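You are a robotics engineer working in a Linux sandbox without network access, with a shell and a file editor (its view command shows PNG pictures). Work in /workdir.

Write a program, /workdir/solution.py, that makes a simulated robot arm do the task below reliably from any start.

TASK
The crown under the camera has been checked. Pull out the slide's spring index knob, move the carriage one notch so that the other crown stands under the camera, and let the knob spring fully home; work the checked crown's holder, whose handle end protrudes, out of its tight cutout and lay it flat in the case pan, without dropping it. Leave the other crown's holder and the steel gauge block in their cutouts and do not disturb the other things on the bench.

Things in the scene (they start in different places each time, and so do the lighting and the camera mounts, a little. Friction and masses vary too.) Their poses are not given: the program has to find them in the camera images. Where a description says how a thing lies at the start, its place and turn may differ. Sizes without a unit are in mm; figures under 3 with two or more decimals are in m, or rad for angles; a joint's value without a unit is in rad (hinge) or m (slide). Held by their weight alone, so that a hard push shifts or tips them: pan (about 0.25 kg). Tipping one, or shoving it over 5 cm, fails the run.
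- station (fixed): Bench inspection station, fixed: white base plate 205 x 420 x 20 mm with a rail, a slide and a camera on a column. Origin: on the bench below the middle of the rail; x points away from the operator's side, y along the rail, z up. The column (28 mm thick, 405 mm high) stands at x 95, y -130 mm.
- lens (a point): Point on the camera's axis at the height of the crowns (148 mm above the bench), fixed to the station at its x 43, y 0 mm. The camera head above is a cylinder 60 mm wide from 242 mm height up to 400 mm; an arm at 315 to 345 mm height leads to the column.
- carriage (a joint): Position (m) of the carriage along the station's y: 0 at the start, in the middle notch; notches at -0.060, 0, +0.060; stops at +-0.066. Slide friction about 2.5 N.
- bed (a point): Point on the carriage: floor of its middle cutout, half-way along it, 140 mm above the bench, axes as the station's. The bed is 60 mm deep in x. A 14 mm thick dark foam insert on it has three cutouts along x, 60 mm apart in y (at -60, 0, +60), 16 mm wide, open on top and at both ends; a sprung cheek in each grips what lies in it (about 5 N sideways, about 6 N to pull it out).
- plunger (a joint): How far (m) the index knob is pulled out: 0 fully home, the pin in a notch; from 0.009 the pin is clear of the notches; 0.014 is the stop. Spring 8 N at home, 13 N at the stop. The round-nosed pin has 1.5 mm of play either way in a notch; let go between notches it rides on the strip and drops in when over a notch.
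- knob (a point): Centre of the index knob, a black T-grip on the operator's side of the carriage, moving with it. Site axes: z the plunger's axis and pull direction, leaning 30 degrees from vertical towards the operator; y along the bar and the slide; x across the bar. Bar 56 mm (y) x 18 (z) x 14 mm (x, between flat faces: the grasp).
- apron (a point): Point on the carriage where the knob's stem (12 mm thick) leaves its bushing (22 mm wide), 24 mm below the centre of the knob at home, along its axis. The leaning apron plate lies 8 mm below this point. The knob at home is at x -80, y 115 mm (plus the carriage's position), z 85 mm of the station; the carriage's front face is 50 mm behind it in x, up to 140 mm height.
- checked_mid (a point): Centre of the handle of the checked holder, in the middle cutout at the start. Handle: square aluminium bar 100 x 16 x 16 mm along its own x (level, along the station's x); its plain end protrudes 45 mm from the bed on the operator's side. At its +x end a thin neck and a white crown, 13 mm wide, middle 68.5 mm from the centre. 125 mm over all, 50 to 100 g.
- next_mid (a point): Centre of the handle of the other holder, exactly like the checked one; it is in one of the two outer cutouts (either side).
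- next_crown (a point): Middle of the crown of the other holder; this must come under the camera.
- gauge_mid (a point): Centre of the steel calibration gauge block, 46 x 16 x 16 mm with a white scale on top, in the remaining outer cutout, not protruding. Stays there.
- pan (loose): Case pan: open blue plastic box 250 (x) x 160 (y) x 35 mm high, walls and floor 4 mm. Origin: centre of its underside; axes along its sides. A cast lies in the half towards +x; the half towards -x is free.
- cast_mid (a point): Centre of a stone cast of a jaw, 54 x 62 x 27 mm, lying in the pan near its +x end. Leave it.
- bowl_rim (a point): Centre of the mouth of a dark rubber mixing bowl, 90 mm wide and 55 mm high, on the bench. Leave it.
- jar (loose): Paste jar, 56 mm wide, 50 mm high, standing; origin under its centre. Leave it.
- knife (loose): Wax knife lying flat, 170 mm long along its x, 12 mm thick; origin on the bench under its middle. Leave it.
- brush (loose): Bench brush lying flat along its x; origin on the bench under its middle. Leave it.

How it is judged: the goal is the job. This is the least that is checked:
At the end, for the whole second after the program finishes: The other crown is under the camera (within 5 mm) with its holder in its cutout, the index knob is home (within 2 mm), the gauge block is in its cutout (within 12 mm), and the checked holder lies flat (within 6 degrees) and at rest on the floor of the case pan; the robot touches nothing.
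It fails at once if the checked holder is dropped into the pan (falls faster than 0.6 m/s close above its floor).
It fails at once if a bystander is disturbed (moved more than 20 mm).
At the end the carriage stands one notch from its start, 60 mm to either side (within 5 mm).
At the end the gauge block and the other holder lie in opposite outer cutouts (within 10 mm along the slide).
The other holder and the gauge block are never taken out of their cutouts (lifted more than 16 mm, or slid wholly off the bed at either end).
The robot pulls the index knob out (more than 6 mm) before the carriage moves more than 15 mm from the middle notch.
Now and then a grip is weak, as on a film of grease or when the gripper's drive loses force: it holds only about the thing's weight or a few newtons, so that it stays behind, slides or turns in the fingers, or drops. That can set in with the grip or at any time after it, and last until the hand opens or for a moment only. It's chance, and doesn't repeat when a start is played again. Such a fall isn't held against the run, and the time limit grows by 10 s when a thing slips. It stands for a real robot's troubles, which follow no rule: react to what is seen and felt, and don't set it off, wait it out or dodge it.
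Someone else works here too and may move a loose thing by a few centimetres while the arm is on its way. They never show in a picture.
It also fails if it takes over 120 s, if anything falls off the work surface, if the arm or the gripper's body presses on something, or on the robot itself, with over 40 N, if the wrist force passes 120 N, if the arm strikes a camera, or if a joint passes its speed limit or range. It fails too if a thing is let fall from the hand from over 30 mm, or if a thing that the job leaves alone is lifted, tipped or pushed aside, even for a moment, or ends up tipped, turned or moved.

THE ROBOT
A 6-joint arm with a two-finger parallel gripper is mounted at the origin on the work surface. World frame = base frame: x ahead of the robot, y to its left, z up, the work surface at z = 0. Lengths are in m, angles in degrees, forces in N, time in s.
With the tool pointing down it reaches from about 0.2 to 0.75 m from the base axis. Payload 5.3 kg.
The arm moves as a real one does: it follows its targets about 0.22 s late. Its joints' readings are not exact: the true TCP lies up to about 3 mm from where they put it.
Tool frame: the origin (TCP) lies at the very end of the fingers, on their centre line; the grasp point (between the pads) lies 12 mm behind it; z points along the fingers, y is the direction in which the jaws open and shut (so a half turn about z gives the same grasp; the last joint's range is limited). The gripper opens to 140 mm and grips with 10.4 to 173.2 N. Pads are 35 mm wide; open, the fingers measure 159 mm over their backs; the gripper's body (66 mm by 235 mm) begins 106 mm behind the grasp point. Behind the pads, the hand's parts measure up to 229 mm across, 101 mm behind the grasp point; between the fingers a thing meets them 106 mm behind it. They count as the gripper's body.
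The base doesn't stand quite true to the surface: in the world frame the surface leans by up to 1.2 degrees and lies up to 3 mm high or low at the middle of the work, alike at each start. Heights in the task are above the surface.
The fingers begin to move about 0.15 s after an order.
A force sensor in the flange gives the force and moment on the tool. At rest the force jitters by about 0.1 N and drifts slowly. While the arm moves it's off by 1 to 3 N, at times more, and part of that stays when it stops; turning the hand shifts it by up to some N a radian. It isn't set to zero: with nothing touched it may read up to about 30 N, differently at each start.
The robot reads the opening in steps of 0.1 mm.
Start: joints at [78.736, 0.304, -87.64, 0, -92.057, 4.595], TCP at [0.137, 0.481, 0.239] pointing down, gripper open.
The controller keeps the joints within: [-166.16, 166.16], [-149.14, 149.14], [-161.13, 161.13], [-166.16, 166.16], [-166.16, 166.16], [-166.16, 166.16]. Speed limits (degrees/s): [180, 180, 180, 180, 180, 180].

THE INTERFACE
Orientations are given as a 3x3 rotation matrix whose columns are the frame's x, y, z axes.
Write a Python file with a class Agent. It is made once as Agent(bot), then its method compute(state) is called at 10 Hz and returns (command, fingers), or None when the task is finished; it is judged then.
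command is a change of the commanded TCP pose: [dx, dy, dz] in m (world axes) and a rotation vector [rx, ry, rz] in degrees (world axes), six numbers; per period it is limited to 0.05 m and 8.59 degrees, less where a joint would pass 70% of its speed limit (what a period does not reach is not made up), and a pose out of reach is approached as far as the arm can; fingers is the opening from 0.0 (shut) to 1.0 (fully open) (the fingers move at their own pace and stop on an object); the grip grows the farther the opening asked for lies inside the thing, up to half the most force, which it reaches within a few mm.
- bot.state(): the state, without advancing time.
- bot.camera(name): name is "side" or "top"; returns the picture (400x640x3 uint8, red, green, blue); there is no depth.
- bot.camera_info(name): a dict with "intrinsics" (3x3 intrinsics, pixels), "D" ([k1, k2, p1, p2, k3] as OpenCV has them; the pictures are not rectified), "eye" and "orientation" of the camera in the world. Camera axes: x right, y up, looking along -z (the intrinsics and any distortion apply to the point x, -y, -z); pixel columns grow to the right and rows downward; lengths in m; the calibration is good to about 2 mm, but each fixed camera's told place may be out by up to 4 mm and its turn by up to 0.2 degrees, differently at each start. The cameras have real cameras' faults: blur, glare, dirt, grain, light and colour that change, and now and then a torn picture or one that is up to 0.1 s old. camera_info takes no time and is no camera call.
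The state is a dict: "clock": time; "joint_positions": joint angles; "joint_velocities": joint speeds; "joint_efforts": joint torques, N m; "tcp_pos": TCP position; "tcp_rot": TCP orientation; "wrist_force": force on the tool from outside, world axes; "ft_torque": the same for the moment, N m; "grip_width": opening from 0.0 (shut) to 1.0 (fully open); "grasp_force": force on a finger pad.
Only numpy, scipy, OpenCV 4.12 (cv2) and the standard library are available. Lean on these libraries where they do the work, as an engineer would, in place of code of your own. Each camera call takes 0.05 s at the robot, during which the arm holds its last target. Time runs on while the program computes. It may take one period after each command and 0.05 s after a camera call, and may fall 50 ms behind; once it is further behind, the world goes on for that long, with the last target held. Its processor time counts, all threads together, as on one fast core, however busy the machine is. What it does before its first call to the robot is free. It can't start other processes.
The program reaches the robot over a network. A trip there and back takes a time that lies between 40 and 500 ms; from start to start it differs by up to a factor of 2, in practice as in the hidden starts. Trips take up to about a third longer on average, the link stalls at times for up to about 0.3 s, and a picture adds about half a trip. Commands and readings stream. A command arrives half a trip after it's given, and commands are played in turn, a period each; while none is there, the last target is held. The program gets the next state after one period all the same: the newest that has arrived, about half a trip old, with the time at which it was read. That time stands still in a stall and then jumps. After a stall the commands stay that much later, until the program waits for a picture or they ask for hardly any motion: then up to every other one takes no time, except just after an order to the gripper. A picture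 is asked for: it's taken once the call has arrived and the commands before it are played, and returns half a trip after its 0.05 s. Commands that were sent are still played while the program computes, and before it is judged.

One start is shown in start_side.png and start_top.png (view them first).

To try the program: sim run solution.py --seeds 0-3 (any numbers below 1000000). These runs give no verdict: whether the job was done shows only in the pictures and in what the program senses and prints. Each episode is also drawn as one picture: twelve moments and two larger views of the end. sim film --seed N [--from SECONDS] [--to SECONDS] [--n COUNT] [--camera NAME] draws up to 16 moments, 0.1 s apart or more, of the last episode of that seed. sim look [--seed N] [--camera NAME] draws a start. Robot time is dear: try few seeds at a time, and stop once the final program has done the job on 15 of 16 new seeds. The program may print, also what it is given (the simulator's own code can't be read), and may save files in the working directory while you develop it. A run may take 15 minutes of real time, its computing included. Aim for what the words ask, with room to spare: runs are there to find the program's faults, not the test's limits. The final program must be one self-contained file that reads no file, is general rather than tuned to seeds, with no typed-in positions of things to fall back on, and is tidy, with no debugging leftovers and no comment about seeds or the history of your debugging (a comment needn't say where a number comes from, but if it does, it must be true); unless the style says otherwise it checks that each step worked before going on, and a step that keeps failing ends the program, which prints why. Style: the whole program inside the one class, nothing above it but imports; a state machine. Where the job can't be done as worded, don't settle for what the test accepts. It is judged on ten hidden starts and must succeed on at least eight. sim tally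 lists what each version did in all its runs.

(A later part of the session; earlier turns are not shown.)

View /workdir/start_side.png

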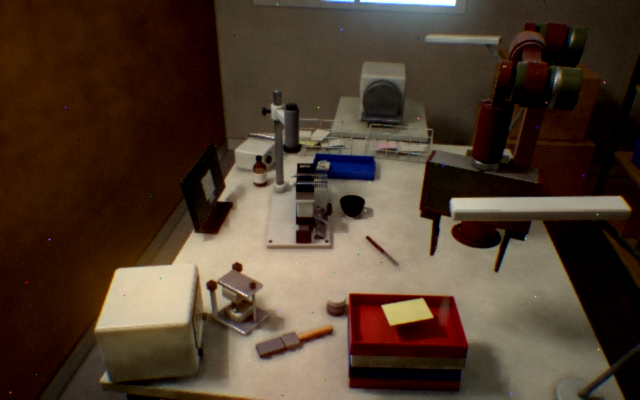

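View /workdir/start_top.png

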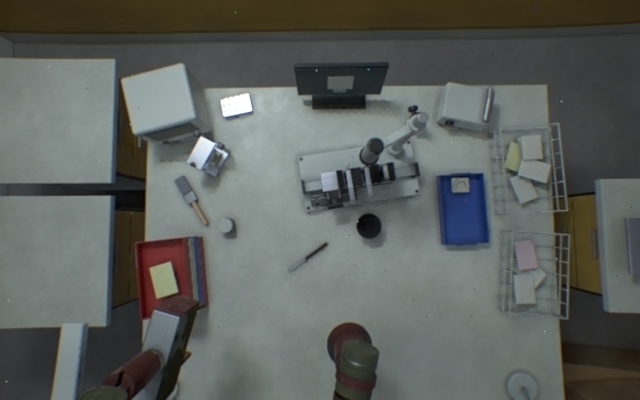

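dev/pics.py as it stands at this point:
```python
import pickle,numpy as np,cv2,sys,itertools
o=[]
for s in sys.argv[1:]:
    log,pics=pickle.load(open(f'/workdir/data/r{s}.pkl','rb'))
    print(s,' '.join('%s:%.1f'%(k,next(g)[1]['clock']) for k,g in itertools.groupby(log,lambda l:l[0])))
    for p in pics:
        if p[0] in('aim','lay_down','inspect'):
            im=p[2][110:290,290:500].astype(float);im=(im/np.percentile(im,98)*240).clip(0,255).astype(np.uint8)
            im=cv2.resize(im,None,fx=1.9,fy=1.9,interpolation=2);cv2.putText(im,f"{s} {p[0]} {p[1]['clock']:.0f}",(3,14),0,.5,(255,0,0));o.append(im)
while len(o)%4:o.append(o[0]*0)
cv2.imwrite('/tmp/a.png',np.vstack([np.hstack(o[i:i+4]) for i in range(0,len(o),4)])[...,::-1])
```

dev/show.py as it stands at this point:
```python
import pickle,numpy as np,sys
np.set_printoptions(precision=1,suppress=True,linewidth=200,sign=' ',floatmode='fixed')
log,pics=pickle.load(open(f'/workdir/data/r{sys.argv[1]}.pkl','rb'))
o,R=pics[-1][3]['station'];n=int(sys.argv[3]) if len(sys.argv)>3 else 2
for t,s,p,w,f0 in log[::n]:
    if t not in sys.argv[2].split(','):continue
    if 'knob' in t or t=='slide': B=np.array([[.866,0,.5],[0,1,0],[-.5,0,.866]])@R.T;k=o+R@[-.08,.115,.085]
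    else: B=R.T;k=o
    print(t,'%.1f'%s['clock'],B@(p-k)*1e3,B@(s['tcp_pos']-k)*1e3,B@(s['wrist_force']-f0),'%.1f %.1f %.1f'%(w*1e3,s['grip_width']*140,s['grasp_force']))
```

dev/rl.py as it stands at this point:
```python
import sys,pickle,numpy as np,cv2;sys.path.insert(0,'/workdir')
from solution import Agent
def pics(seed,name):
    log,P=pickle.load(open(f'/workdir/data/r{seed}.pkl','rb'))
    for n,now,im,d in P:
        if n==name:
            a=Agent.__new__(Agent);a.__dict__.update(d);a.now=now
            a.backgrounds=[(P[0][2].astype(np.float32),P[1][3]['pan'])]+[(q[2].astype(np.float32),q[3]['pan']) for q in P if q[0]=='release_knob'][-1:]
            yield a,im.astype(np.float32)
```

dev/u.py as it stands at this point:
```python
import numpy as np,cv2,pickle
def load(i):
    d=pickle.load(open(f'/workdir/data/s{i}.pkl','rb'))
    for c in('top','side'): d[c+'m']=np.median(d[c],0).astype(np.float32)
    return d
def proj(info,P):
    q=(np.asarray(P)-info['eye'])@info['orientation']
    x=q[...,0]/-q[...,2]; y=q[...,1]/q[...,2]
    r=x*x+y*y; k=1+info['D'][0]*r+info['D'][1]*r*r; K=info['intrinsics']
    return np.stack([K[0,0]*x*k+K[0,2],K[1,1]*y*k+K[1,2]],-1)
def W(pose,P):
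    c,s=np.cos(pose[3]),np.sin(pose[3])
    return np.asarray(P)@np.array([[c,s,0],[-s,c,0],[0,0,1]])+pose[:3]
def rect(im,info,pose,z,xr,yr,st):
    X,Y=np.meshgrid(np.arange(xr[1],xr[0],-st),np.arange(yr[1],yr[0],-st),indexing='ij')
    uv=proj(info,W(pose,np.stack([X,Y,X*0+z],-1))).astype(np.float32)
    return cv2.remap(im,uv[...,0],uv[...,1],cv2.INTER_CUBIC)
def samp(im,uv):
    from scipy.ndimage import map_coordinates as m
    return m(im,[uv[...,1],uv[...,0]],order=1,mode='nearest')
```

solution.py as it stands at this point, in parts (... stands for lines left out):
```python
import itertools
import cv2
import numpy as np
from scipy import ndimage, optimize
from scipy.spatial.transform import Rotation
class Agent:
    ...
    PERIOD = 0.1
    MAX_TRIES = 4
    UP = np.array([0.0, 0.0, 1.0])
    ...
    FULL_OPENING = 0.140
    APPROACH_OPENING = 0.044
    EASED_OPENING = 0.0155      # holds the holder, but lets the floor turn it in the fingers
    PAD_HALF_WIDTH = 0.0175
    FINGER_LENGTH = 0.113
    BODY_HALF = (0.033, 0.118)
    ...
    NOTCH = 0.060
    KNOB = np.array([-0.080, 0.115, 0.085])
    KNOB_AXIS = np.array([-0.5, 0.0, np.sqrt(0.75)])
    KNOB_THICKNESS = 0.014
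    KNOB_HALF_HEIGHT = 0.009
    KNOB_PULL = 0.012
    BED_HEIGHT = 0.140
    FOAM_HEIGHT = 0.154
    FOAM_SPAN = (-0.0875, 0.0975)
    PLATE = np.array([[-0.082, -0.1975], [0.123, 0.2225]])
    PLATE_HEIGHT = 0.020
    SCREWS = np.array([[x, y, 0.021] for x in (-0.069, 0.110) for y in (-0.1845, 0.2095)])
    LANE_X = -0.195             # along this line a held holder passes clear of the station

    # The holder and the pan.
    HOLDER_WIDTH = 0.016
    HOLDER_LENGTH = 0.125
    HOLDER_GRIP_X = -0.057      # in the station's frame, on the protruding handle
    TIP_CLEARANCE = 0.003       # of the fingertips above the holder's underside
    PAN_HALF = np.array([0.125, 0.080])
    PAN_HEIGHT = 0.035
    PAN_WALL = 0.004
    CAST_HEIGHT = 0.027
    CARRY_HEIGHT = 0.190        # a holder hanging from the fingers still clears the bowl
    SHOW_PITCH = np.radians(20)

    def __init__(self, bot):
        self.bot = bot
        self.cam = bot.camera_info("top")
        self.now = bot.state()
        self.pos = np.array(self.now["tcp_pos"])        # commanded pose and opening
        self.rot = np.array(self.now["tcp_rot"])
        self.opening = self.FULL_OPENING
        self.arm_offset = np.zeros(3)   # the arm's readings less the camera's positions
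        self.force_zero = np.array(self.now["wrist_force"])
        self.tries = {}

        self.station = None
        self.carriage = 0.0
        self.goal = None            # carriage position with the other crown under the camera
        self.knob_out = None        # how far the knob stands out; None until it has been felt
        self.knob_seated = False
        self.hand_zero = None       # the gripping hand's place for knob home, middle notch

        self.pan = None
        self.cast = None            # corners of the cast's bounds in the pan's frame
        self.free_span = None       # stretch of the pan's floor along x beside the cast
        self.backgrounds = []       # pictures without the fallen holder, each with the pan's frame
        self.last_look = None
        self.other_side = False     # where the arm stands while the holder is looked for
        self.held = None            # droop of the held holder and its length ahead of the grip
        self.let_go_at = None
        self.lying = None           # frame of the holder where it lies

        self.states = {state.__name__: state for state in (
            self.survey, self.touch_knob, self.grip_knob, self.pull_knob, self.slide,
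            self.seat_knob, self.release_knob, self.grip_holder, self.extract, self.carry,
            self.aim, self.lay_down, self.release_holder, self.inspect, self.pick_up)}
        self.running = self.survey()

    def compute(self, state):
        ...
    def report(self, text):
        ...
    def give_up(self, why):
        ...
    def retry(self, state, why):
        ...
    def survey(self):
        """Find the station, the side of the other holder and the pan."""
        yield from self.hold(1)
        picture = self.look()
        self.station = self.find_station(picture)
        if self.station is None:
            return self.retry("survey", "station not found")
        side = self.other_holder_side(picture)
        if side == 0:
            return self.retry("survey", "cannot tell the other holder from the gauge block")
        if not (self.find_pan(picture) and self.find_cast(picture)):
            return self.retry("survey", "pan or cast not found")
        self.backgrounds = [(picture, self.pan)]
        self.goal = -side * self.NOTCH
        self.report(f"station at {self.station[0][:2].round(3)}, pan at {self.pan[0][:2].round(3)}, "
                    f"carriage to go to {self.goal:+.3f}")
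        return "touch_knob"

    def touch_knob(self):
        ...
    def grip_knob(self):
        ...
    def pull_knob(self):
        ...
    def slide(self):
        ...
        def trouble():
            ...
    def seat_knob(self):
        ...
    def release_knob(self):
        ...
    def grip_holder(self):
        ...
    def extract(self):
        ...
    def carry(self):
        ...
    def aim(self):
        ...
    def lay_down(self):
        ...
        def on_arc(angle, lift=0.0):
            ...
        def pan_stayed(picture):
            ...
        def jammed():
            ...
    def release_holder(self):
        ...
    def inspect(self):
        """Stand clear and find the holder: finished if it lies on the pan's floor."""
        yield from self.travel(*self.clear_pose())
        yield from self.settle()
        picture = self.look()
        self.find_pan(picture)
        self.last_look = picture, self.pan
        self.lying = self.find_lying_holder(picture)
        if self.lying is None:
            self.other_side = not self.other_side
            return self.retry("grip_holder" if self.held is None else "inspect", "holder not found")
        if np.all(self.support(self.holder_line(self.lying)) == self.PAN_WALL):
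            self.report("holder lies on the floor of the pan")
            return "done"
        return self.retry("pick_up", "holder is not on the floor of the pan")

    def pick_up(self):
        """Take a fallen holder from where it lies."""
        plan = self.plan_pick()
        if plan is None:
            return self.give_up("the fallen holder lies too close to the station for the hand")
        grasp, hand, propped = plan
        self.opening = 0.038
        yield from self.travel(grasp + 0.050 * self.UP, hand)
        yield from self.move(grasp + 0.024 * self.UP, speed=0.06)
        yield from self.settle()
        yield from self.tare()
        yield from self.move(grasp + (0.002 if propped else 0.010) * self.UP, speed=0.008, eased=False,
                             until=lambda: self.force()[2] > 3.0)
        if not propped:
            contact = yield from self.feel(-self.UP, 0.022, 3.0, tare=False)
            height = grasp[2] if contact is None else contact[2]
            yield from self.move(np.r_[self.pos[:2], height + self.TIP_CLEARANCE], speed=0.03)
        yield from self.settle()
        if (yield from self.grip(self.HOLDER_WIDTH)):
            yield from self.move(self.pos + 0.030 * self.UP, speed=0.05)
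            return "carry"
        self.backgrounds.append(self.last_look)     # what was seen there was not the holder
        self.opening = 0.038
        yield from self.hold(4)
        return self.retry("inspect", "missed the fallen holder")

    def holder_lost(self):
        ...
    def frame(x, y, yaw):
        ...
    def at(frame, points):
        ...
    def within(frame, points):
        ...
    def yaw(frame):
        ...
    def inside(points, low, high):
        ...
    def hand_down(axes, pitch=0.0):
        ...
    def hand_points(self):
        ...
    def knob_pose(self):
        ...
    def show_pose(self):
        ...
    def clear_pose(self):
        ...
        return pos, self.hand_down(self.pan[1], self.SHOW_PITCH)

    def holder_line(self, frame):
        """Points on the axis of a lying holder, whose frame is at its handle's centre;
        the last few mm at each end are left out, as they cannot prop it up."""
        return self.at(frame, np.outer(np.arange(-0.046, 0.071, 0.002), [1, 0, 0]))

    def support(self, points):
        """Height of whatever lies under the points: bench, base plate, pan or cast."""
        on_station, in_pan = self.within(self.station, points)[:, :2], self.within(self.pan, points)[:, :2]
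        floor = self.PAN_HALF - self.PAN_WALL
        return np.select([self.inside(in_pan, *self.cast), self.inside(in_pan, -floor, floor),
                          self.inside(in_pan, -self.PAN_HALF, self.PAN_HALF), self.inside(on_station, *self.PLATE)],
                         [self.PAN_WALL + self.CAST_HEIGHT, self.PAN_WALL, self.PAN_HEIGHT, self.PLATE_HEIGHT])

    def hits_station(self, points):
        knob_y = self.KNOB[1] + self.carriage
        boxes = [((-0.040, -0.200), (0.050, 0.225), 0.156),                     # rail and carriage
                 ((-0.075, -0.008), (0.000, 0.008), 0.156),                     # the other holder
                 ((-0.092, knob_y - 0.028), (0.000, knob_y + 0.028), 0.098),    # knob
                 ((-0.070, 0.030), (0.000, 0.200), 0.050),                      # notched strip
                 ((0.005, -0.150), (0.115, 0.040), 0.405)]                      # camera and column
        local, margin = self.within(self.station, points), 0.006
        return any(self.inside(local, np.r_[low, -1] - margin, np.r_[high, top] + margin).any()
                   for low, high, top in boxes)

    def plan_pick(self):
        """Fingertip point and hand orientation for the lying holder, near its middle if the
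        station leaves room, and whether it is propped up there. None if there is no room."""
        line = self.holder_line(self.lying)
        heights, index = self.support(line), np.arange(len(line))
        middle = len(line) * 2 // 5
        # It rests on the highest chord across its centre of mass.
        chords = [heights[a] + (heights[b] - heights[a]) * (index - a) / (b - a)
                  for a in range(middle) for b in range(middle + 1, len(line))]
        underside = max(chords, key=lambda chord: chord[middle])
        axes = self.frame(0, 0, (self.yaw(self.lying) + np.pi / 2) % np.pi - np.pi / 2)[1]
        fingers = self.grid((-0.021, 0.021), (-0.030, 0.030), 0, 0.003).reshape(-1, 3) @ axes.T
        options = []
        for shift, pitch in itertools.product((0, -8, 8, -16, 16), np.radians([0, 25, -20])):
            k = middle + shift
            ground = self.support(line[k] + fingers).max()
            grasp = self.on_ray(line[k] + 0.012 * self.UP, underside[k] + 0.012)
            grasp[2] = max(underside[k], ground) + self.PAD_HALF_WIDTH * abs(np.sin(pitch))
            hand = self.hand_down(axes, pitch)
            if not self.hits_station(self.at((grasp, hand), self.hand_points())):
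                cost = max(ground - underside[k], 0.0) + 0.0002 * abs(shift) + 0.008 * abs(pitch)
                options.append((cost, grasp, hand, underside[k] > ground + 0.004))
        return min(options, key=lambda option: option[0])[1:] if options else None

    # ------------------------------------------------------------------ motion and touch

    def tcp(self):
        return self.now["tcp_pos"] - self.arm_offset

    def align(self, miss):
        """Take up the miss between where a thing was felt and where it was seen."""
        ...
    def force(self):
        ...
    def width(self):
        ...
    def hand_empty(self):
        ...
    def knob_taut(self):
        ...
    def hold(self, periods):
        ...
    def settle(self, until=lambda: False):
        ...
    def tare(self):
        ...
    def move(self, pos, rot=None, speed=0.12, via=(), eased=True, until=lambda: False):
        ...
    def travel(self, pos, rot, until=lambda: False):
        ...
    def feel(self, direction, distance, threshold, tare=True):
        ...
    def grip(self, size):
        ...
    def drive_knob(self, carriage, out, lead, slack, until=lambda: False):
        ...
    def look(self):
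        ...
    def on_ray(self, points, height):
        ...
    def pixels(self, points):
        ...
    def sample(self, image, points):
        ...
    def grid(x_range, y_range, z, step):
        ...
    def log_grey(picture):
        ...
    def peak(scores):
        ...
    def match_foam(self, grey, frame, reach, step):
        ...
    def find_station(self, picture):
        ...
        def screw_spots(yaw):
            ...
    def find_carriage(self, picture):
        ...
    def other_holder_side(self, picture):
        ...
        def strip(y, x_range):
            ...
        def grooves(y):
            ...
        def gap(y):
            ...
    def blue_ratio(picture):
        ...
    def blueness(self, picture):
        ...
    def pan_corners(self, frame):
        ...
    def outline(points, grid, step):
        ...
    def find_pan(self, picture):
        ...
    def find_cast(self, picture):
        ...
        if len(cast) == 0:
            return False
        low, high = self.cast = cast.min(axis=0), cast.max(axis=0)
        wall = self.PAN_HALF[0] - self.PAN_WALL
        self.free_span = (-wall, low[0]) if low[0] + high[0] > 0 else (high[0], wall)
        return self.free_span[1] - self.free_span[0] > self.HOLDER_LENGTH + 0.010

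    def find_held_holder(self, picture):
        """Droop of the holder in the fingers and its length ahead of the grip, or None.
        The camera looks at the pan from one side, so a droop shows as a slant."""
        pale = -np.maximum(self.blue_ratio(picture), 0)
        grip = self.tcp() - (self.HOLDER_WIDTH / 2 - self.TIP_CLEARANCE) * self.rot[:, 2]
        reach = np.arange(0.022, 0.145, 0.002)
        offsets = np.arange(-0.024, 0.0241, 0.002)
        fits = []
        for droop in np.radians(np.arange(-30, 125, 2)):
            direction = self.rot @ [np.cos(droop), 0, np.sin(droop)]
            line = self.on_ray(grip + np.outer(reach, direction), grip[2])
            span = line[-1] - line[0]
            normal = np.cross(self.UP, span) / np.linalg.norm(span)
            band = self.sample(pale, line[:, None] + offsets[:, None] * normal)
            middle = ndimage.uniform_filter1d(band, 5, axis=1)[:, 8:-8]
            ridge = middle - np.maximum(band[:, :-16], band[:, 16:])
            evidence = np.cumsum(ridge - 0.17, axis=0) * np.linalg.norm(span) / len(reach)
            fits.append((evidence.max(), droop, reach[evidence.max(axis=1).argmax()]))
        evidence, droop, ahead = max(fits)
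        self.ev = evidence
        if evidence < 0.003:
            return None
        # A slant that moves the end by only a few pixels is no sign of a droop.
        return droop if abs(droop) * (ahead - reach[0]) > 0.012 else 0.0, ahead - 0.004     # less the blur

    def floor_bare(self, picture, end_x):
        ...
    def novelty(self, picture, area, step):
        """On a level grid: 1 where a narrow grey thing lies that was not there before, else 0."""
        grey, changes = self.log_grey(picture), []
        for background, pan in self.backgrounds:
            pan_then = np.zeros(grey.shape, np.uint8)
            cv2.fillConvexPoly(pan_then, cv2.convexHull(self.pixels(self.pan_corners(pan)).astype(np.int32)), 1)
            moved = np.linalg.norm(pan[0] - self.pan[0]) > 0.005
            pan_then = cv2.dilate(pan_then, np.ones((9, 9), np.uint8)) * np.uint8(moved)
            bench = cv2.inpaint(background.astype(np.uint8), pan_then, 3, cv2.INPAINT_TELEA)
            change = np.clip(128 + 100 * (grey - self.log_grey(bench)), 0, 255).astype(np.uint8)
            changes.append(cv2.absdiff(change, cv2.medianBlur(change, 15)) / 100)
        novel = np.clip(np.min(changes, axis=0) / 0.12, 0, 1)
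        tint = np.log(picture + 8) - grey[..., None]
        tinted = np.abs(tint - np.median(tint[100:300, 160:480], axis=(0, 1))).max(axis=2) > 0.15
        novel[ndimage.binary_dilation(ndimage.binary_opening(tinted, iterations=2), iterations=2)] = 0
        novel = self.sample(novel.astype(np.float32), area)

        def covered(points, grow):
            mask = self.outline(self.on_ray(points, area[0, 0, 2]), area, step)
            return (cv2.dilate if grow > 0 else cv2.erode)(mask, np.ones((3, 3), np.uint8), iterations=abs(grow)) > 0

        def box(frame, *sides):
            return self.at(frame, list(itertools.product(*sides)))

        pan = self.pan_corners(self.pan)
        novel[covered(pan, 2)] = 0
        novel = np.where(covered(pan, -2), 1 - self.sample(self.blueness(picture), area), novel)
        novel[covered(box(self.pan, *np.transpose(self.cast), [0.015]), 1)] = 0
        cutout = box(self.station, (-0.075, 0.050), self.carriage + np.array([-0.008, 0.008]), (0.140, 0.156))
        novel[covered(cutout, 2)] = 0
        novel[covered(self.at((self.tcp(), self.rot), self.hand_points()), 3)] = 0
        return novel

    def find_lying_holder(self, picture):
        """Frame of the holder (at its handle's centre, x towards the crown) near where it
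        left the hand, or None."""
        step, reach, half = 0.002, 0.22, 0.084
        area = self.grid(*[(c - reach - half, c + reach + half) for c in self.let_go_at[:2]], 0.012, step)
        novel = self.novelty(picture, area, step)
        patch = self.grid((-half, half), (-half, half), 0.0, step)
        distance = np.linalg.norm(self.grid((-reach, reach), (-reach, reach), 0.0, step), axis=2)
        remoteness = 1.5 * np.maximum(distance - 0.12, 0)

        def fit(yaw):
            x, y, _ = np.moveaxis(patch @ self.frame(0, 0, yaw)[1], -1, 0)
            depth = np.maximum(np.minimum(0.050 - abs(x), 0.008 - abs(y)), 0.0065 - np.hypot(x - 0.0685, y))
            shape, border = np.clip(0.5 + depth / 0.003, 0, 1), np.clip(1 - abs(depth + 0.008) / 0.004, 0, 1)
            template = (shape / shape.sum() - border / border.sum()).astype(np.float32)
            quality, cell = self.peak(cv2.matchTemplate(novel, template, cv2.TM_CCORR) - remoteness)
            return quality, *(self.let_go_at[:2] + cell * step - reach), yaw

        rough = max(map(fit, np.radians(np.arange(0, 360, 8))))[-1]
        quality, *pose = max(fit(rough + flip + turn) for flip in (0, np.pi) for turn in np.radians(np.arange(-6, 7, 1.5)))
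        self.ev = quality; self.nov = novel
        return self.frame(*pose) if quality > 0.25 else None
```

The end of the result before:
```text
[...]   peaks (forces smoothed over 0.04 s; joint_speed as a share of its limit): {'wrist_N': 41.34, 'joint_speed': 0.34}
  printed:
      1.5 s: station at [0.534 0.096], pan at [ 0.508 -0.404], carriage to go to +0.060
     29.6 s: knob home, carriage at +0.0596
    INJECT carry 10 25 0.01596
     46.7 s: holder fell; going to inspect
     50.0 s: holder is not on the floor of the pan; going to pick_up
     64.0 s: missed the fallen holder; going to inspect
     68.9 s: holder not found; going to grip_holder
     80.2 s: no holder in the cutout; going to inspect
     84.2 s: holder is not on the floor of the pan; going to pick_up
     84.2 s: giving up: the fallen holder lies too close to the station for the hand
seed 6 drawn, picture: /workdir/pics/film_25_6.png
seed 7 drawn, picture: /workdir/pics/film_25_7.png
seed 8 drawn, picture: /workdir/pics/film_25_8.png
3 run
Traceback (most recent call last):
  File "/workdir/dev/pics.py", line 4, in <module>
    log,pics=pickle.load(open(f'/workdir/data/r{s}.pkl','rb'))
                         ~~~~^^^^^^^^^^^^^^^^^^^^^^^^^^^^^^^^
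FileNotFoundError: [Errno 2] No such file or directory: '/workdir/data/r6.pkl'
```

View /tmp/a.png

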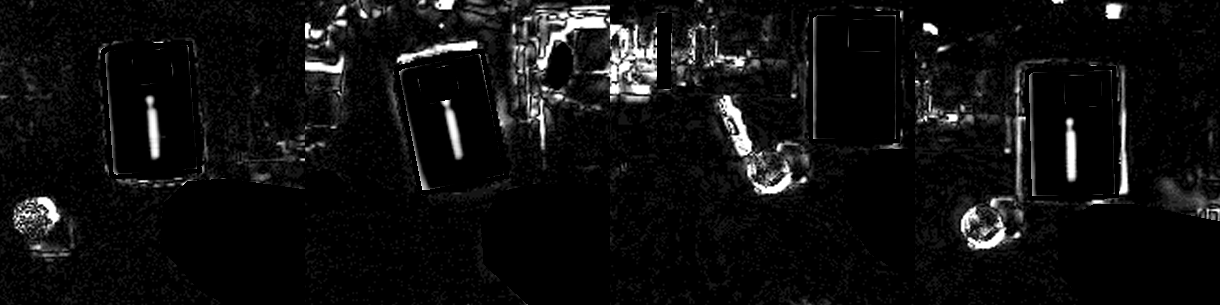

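```bash
cd /workdir; python3 dev/pics.py 7 8; sim film --seed 6 --from 44 --to 51.6 --n 12 --camera top; python3 dev/show.py 8 pick_up 5; python3 dev/show.py 8 carry 1 | tail -22
```

View /tmp/a.png

View /workdir/pics/film_25_6.png

```text
7 survey:0.0 touch_knob:0.0 grip_knob:9.5 pull_knob:16.9 slide:18.5 seat_knob:24.5 release_knob:28.3 grip_holder:31.2 extract:39.6 carry:42.9 inspect:44.8
8 survey:0.0 touch_knob:0.0 grip_knob:9.8 pull_knob:16.4 slide:18.0 seat_knob:22.9 release_knob:26.9 grip_holder:29.6 extract:37.9 carry:41.2 aim:45.1 inspect:45.2 pick_up:48.6 inspect:64.0 grip_holder:67.4 inspect:80.2
picture: /workdir/pics/part_0_6.png
pick_up 50.6 [-227.5 -445.1  190.0] [-277.8 -480.5  192.9] [ 0.2  1.0 -1.9] 38.0 8.0 0.0
pick_up 51.1 [-131.4 -382.6  175.5] [-238.5 -453.8  190.5] [-0.4  0.9 -2.5] 38.0 38.0 0.0
pick_up 51.6 [-131.4 -382.6   88.2] [-142.1 -393.6  188.0] [ 1.9  2.3  0.5] 38.0 38.0 0.0
pick_up 52.1 [-131.4 -382.6   61.7] [-125.9 -382.4  108.2] [ 0.5  1.4 -0.8] 38.0 38.0 0.0
pick_up 52.6 [-131.4 -382.6   59.0] [-126.0 -381.9   76.5] [ 0.6  1.2 -0.1] 38.0 38.0 0.0
pick_up 53.1 [-131.4 -382.6   59.0] [-126.1 -381.8   62.2] [ 0.6  0.4 -0.1] 38.0 38.0 0.0
pick_up 53.6 [-131.4 -382.6   58.2] [-126.1 -381.8   62.0] [-0.1  0.4  0.2] 38.0 38.0 0.0
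pick_up 54.1 [-131.4 -382.6   54.3] [-126.1 -381.8   61.9] [-0.0  0.1  0.2] 38.0 38.0 0.0
pick_up 54.6 [-131.4 -382.6   50.4] [-126.2 -381.8   58.4] [-0.6  0.5 -0.2] 38.0 38.0 0.0
pick_up 55.1 [-131.4 -382.6   46.6] [-126.2 -381.8   54.7] [-0.5 -0.1  0.4] 38.0 38.0 0.0
pick_up 55.6 [-131.4 -382.6   44.1] [-126.1 -381.8   50.7] [-1.1  0.2 -0.0] 38.0 38.0 0.0
pick_up 56.1 [-131.4 -382.6   42.6] [-126.1 -381.8   47.7] [-0.3 -0.2  0.8] 38.0 38.0 0.0
pick_up 56.6 [-131.4 -382.6   41.1] [-126.1 -381.8   46.0] [-0.3  0.3  0.4] 38.0 38.0 0.0
pick_up 57.1 [-131.4 -382.6   39.6] [-126.1 -381.8   44.7] [-0.5  0.2  0.4] 38.0 38.0 0.0
pick_up 57.6 [-131.4 -382.6   38.2] [-126.1 -381.8   43.1] [-0.4 -0.0  0.1] 38.0 38.0 0.0
pick_up 58.1 [-131.4 -382.6   36.7] [-126.1 -381.8   41.6] [-0.5 -0.2  0.5] 38.0 38.0 0.0
pick_up 58.6 [-131.4 -382.6   35.2] [-126.1 -381.8   40.3] [-0.3 -0.1  0.4] 38.0 38.0 0.0
pick_up 59.1 [-131.4 -382.6   33.7] [-126.1 -381.8   38.6] [-0.4  0.0  0.3] 38.0 38.0 0.0
pick_up 59.6 [-131.4 -382.6   38.2] [-126.1 -381.9   37.5] [-1.3  1.6  5.6] 38.0 38.0 2.1
pick_up 60.1 [-131.4 -382.6   38.2] [-125.8 -382.1   37.4] [-2.1  2.2 11.3] 38.0 38.0 4.2
pick_up 60.6 [-131.4 -382.6   38.2] [-125.8 -382.1   37.4] [-1.9  2.4 11.3] 37.0 38.0 4.2
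pick_up 61.1 [-131.5 -383.4   38.2] [-126.0 -382.4   37.4] [ 1.8 -3.0 -2.2] 39.1 37.1 4.0
pick_up 61.6 [-133.1 -393.3   38.2] [-126.1 -382.6   37.4] [ 1.3 -4.2 -3.1] 39.1 34.5 3.8
pick_up 62.1 [-133.1 -393.3   38.2] [-126.9 -389.6   40.9] [  1.7  -2.7 -11.3] 39.1 39.1 0.0
pick_up 62.6 [-133.1 -393.3   38.2] [-128.1 -393.0   41.2] [  1.5  -2.0 -11.0] 8.0 39.1 0.0
pick_up 63.1 [-133.1 -393.3   38.2] [-128.1 -393.0   41.3] [  1.5  -2.1 -11.3] 8.0 39.1 0.0
pick_up 63.6 [-133.1 -393.3   38.2] [-127.8 -392.5   41.2] [  1.7  -2.1 -11.2] 38.0 8.0 0.0
carry 42.9 [-192.5 -288.4  190.0] [-190.7  -99.2  193.4] [ 0.3  0.8 -1.3] 16.0 16.0 0.0
carry 43.0 [-191.7 -310.9  190.0] [-191.0 -119.5  193.7] [ 0.4  1.3 -0.6] 16.0 16.0 0.0
carry 43.1 [-190.9 -331.8  190.0] [-193.5 -152.2  192.1] [-0.8  1.1 -2.2] 16.0 16.0 0.0
carry 43.2 [-190.3 -350.9  190.0] [-194.3 -177.1  191.3] [-0.5  1.9 -1.4] 16.0 16.0 0.0
carry 43.3 [-189.7 -367.8  190.0] [-194.4 -200.2  191.4] [ 0.6  0.5 -1.5] 16.0 16.0 0.0
carry 43.4 [-189.1 -382.3  190.0] [-194.0 -225.2  191.4] [-0.2  0.4 -2.2] 16.0 16.0 0.0
carry 43.5 [-188.7 -394.0  190.0] [-193.5 -249.7  191.5] [-0.2  0.8 -2.4] 16.0 16.0 0.0
carry 43.6 [-188.4 -402.8  190.0] [-192.8 -273.4  191.6] [-0.2  1.1 -1.3] 16.0 16.0 0.0
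carry 43.7 [-188.2 -408.2  190.0] [-192.2 -296.1  191.6] [ 0.2  1.0 -1.3] 16.0 16.0 0.0
carry 43.8 [-188.1 -410.1  190.0] [-191.7 -314.0  191.7] [-0.2  1.5 -1.4] 16.0 16.0 0.0
carry 43.9 [-188.1 -410.1  190.0] [-191.1 -333.9  191.8] [-0.2  1.4 -1.3] 16.0 16.0 0.0
carry 44.0 [-188.1 -410.1  190.0] [-190.6 -352.0  191.8] [-0.0  1.5 -2.0] 16.0 16.0 0.0
carry 44.1 [-188.1 -410.1  190.0] [-189.8 -370.4  191.9] [-0.5  1.1 -1.3] 16.0 16.0 0.0
carry 44.2 [-188.1 -410.1  190.0] [-187.9 -380.8  192.4] [ 0.3  1.1 -1.9] 16.0 16.0 0.0
carry 44.3 [-188.1 -410.1  190.0] [-185.3 -395.3  192.9] [ 0.6 -0.1 -1.6] 16.0 16.0 0.0
carry 44.4 [-188.1 -410.1  190.0] [-184.3 -402.4  192.8] [ 0.1  0.2 -2.0] 16.0 16.0 0.0
carry 44.5 [-188.1 -410.1  190.0] [-183.8 -405.8  192.7] [-0.2  0.7 -2.4] 16.0 16.0 0.0
carry 44.6 [-188.1 -410.1  190.0] [-183.5 -407.4  192.7] [ 0.4  0.9 -1.9] 8.0 16.0 0.0
carry 44.7 [-188.1 -410.1  190.0] [-183.1 -408.6  192.7] [ 0.4  0.8 -1.5] 8.0 16.0 0.0
carry 44.8 [-188.1 -410.1  190.0] [-183.0 -408.9  192.8] [ 0.3  1.2 -1.7] 8.0 16.0 0.0
carry 44.9 [-188.1 -410.1  190.0] [-182.9 -409.1  192.9] [ 0.0  1.3 -1.3] 8.0 16.0 0.0
carry 45.0 [-188.1 -410.1  190.0] [-182.9 -409.2  192.9] [-0.2  1.1 -1.4] 8.0 16.0 0.0
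```

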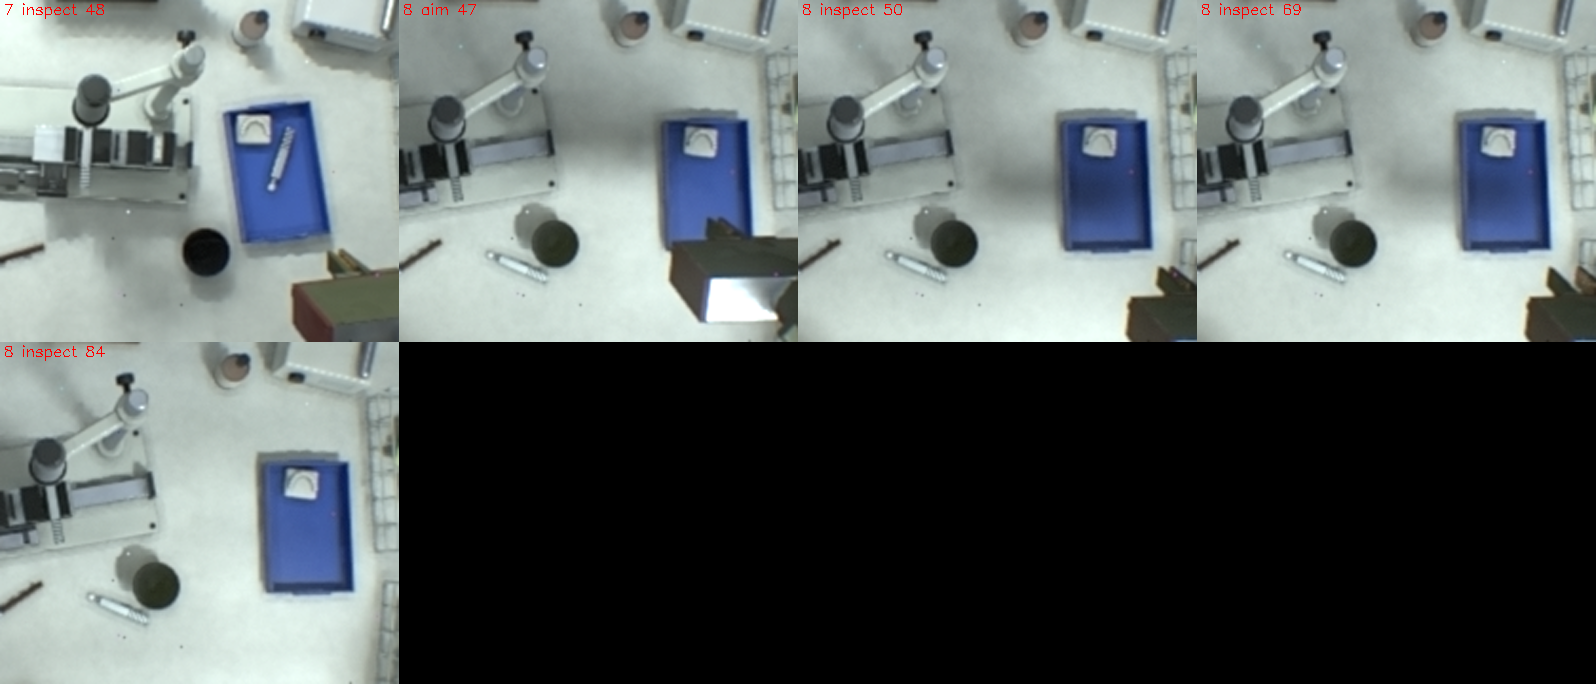

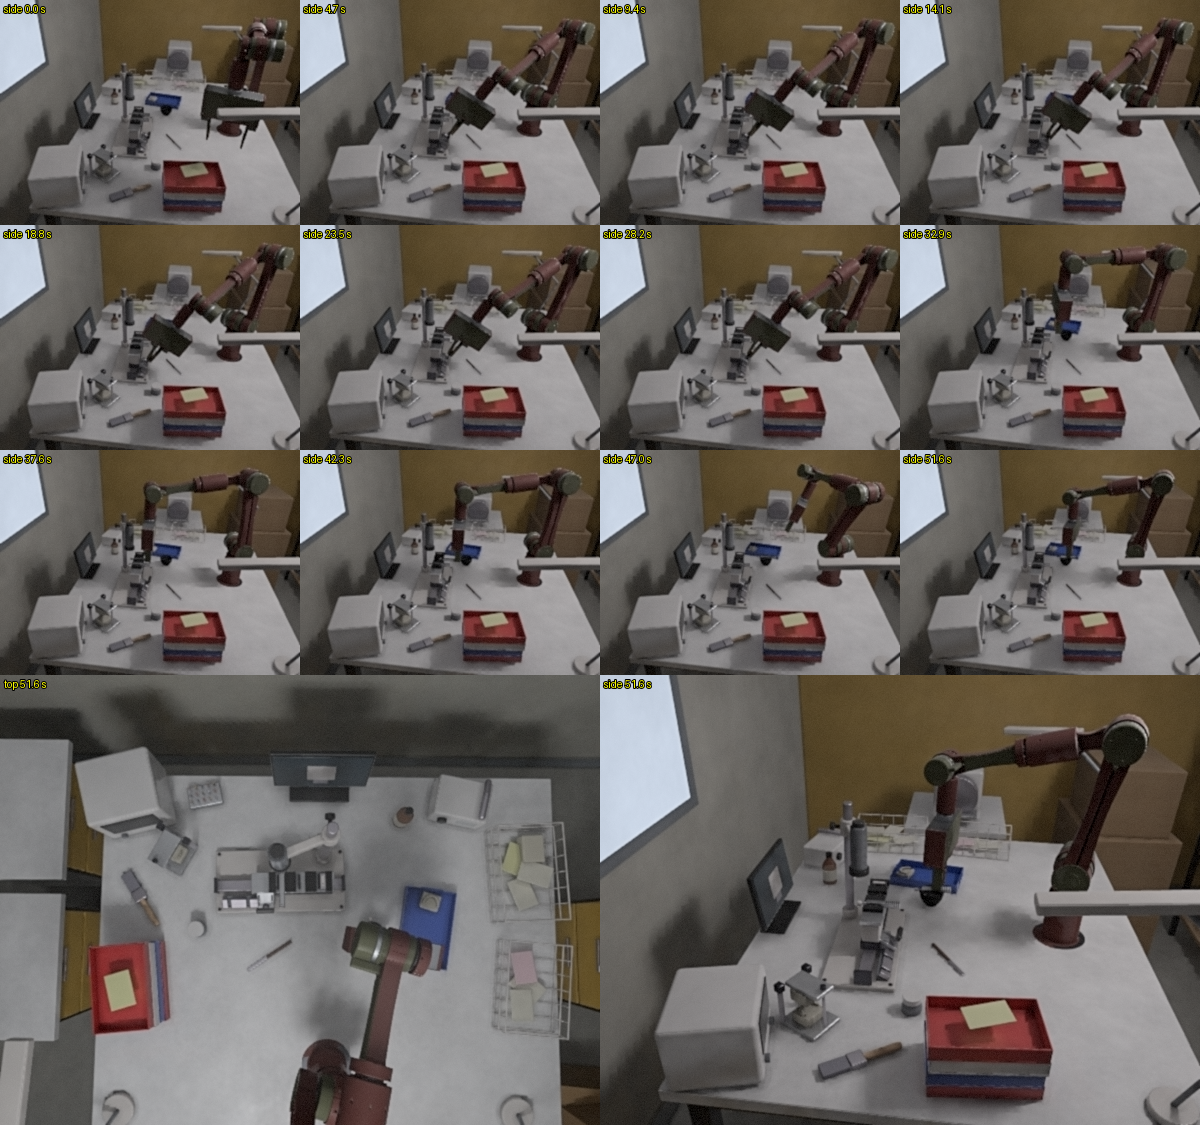

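```bash
cd /workdir; python3 - <<'E'
s=open('solution.py').read()
def R(a,b):
    global s
    assert s.count(a)==1,(s.count(a),a)
    s=s.replace(a,b)
R('''        self.backgrounds.append(self.last_look)     # what was seen there was not the holder
''','''        self.let_go_at = grasp
''')
R("        self.last_look = None\n","")
R("        self.last_look = picture, self.pan\n","        self.bowl = self.find_bowl(picture, self.bowl, 0.06)\n")
R('''        self.backgrounds = [(picture, self.pan)]
''','''        self.bowl = self.find_bowl(picture, self.at(self.station, [-0.25, -0.10, 0]), 0.30)
        self.backgrounds = [(picture, self.pan)]
''')
R("        self.pan = None\n","        self.bowl = None\n        self.pan = None\n")
R("    # The holder and the pan.","    # The holder, the pan and the bowl.")
R("    CAST_HEIGHT = 0.027\n","    CAST_HEIGHT = 0.027\n    BOWL_RADIUS = 0.045\n    BOWL_HEIGHT = 0.055\n")
R('''    def find_held_holder(''','''    def find_bowl(self, picture, near, reach):
        """Middle of the bowl's mouth: the darkest disc in front of the station, near a point."""
        step, half = 0.003, 0.063
        radius = np.linalg.norm(self.grid((-half, half), (-half, half), 0.0, step), axis=2)
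        disc, ring = radius < self.BOWL_RADIUS, (radius > self.BOWL_RADIUS + 0.004) & (radius < half)
        template = (ring / ring.sum() - disc / disc.sum()).astype(np.float32)
        area = self.grid(*[(c - reach - half, c + reach + half) for c in near[:2]], self.BOWL_HEIGHT, step)
        scores = cv2.matchTemplate(self.sample(np.log(picture.max(axis=2) + 8), area), template, cv2.TM_CCORR)
        rim = len(template) // 2
        centres = area[rim:-rim, rim:-rim]
        possible = (self.within(self.station, centres)[..., 0] < self.PLATE[0, 0]) & (centres[..., 0] > 0.18)
        return centres.reshape(-1, 3)[np.where(possible, scores, -np.inf).argmax()]

    def find_held_holder(''')
a=s.index('    def support(');b=s.index('    def hits_station')
s=s[:a]+'''    def support(self, points, bowl_overlap=0.015):
        """Height of whatever lies under the points: bench, base plate, pan, cast or bowl.
        The bowl counts only if they reach bowl_overlap inside its overhanging rim."""
        on_station, in_pan = self.within(self.station, points)[:, :2], self.within(self.pan, points)[:, :2]
        floor = self.PAN_HALF - self.PAN_WALL
        inward = self.BOWL_RADIUS - np.linalg.norm((points - self.bowl)[:, :2], axis=1)
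        over_bowl = (inward > min(bowl_overlap, 0.0)) & (inward.max() > bowl_overlap)
        levels = [(over_bowl, np.clip(self.BOWL_HEIGHT - 2 * (inward - 0.005), 0.010, self.BOWL_HEIGHT)),
                  (self.inside(in_pan, *self.cast), self.PAN_WALL + self.CAST_HEIGHT),
                  (self.inside(in_pan, -floor, floor), self.PAN_WALL),
                  (self.inside(in_pan, -self.PAN_HALF, self.PAN_HALF), self.PAN_HEIGHT),
                  (self.inside(on_station, *self.PLATE), self.PLATE_HEIGHT)]
        return np.select(*zip(*levels))

'''+s[b:]
a=s.index('    def plan_pick(');b=s.index('    # ------------------------------------------------------------------ motion')
s=s[:a]+'''    def plan_pick(self):
        """Fingertip point and hand orientation for the lying holder, as near its middle as
        there is room, and whether the fingers can feel for firm ground. None without room."""
        line = self.holder_line(self.lying)
        index, middle = np.arange(len(line)), len(line) * 2 // 5
        for _ in range(2):
            # It rests on the highest chord across its centre of mass, which shifts where it is seen.
            heights = self.support(line)
            chords = [heights[a] + (heights[b] - heights[a]) * (index - a) / (b - a)
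                      for a in range(middle) for b in range(middle + 1, len(line))]
            underside = max(chords, key=lambda chord: chord[middle])
            line = self.on_ray(line, underside[:, None] + self.SEEN_HEIGHT)
        axes = self.frame(0, 0, (self.yaw(self.lying) + np.pi / 2) % np.pi - np.pi / 2)[1]
        fingers = self.grid((-0.021, 0.021), (-0.030, 0.030), 0, 0.003).reshape(-1, 3) @ axes.T
        options = []
        for shift, pitch in itertools.product((0, -8, 8, -16, 16), np.radians([0, 25, -20])):
            k = middle + shift
            ground = self.support(line[k] + fingers, bowl_overlap=-0.004).max()
            grasp = np.r_[line[k, :2], max(underside[k], ground) + self.PAD_HALF_WIDTH * abs(np.sin(pitch))]
            hand, blocked = self.hand_down(axes, pitch), max(ground - underside[k], 0.0)
            if blocked < 0.008 and not self.hits_station(self.at((grasp, hand), self.hand_points())):
                firm = underside[k] < ground + 0.004 and ground <= self.PLATE_HEIGHT
                options.append((blocked + 0.0002 * abs(shift) + 0.008 * abs(pitch), grasp, hand, firm))
        return min(options, key=lambda option: option[0])[1:] if options else None

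'''+s[b:]
R("np.outer(np.arange(-0.046, 0.071, 0.002), [1, 0, 0]))","self.grid((-0.046, 0.070), (0, 0), self.SEEN_HEIGHT, 0.002)[:, 0])")
R("self.let_go_at[:2]], 0.012, step)","self.let_go_at[:2]], self.SEEN_HEIGHT, step)")
R("    PAN_HALF =","    SEEN_HEIGHT = 0.012         # of the outline that the camera sees of a lying holder\n    PAN_HALF =")
R("lies too close to the station for the hand","lies where the hand has no room")
R("grasp, hand, propped = plan","grasp, hand, firm = plan")
R("(0.002 if propped else 0.010)","(0.010 if firm else 0.005)")
R("if not propped:","if firm:")
R("covered(pan, -2)","covered(pan, -3)")
R("step, reach, half = 0.002, 0.22, 0.084","step, reach, half = 0.002, 0.30, 0.084")
R("remoteness = 1.5 * np.maximum(distance - 0.12, 0)","remoteness = np.maximum(distance - 0.15, 0)")
open('solution.py','w').write(s)
E
cd dev; cat > w.py <<'E'
from rl import *
import time,sys
o=[]
for s in sys.argv[1:]:
  for a,im in pics(s,'inspect'):
    a.bowl=a.find_bowl(a.backgrounds[0][0],a.at(a.station,[-.25,-.1,0]),.3);a.bowl=a.find_bowl(im,a.bowl,.06)
    if s=='8':a.let_go_at=np.array([.35,-.05,0])
    t=time.time();a.find_pan(im);f=a.lying=a.find_lying_holder(im);q=a.ev;nov=a.nov;t=time.time()-t
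    pl=a.plan_pick() if f else None
    # best rival: blank the found holder
    N=a.novelty
    def nv(p,area,step):
        n=N(p,area,step);l=a.within(f,area);n[(abs(l[...,1])<.02)&(abs(l[...,0]-.012)<.075)]=0;return n
    if f: a.novelty=nv;a.find_lying_holder(im)
    print(s,'%.2f rival %.2f t %.2f'%(q,a.ev,t),f and (f[0].round(3),np.degrees(a.yaw(f)).round()),a.bowl.round(3),pl and (pl[0].round(3),pl[2]));o.append(nov[::-1,::-1]*255)
while len(o)%4:o.append(o[0]*0)
cv2.imwrite('/tmp/a.png',np.vstack([np.hstack(o[i:i+4]) for i in range(0,len(o),4)]).clip(0,255).astype(np.uint8))
E
python3 w.py 3 4 5 7 8; python3 - <<'E'
from u import *
import sys;sys.path.insert(0,'..')
from solution import Agent
class B:
    def __init__(s,d):s.d=d
    def camera_info(s,n):return s.d[n+'_info']
    def state(s):return s.d['state']
for i in range(16):
    d=load(i);a=Agent(B(d));im=d['topm'];a.station=a.find_station(im);b=a.find_bowl(im,a.at(a.station,[-.25,-.1,0]),.3);a.find_pan(im)
    u=a.pixels(b).astype(int);print(i,b.round(3),a.within(a.station,b).round(2),a.within(a.station,a.pan[0]).round(2),im[u[1],u[0]])
E
```

View /tmp/a.png

```text
3 0.82 rival 0.34 t 0.22 (array([ 0.524, -0.391,  0.   ]), np.float64(5.0)) [ 0.359 -0.143  0.055] (array([ 0.523, -0.39 ,  0.004]), np.True_)
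4 0.77 rival 0.49 t 0.21 (array([ 0.536, -0.395,  0.   ]), np.float64(13.0)) [ 0.431 -0.126  0.055] (array([ 0.535, -0.394,  0.004]), np.True_)
5 0.51 rival 0.31 t 0.21 (array([ 0.456, -0.064,  0.   ]), np.float64(23.0)) [ 0.375 -0.112  0.055] (array([ 0.456, -0.064,  0.   ]), np.True_)
5 0.89 rival 0.53 t 0.21 (array([ 0.511, -0.298,  0.   ]), np.float64(2.0)) [ 0.375 -0.112  0.055] (array([ 0.511, -0.297,  0.004]), np.True_)
7 0.75 rival 0.29 t 0.21 (array([ 0.572, -0.311,  0.   ]), np.float64(162.0)) [ 0.381 -0.156  0.055] (array([ 0.556, -0.304,  0.004]), np.True_)
8 0.51 rival 0.50 t 0.20 (array([ 0.593, -0.038,  0.   ]), np.float64(106.0)) [ 0.392 -0.102  0.055] None
8 0.53 rival 0.50 t 0.20 (array([ 0.593, -0.039,  0.   ]), np.float64(106.0)) [ 0.392 -0.102  0.055] None
8 0.51 rival 0.39 t 0.21 (array([ 0.356, -0.023,  0.   ]), np.float64(-104.0)) [ 0.392 -0.102  0.055] (array([ 0.356, -0.023,  0.   ]), np.True_)
0 [ 0.427 -0.073  0.055] [-0.22 -0.13  0.06] [-0.12 -0.42  0.  ] [23. 27. 28.]
1 [ 0.402 -0.051  0.055] [-0.23 -0.02  0.06] [-0.13 -0.36  0.  ] [27. 32. 28.]
2 [ 0.402 -0.117  0.055] [-0.2  -0.26  0.05] [-0.17 -0.46  0.  ] [13. 15. 15.]
3 [ 0.359 -0.143  0.055] [-0.32 -0.11  0.06] [-0.14 -0.37  0.  ] [11. 15. 18.]
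4 [ 0.431 -0.126  0.055] [-0.2  -0.17  0.06] [-0.05 -0.42  0.  ] [47. 43. 28.]
5 [ 0.375 -0.112  0.055] [-0.23 -0.14  0.06] [-0.05 -0.32  0.  ] [29. 36. 39.]
6 [ 0.417 -0.131  0.055] [-0.16 -0.27  0.06] [-0.14 -0.46  0.  ] [20. 19. 19.]
7 [ 0.381 -0.156  0.055] [-0.17 -0.23  0.06] [-0.02 -0.36  0.  ] [11. 13. 13.]
8 [ 0.389 -0.102  0.055] [-0.18 -0.17  0.06] [-0.12 -0.48  0.  ] [29. 33. 24.]
9 [ 0.434 -0.112  0.055] [-0.16 -0.09  0.06] [-0.13 -0.33  0.  ] [54. 59. 61.]
10 [ 0.385 -0.094  0.055] [-0.23 -0.09  0.06] [-0.09 -0.35  0.  ] [22. 22. 24.]
11 [ 0.337 -0.117  0.055] [-0.15 -0.15  0.06] [ 0.15 -0.38  0.  ] [103. 112. 110.]
12 [ 0.402 -0.096  0.055] [-0.12 -0.26  0.05] [ 0.11 -0.47  0.  ] [33. 30. 29.]
13 [ 0.402 -0.088  0.055] [-0.21 -0.11  0.06] [-0.12 -0.34  0.  ] [29. 31. 33.]
14 [ 0.367 -0.139  0.055] [-0.23 -0.09  0.06] [-0.09 -0.32  0.  ] [35. 39. 40.]
15 [ 0.349 -0.054  0.055] [-0.22 -0.08  0.06] [-0.06 -0.39  0.  ] [31. 33. 31.]
```

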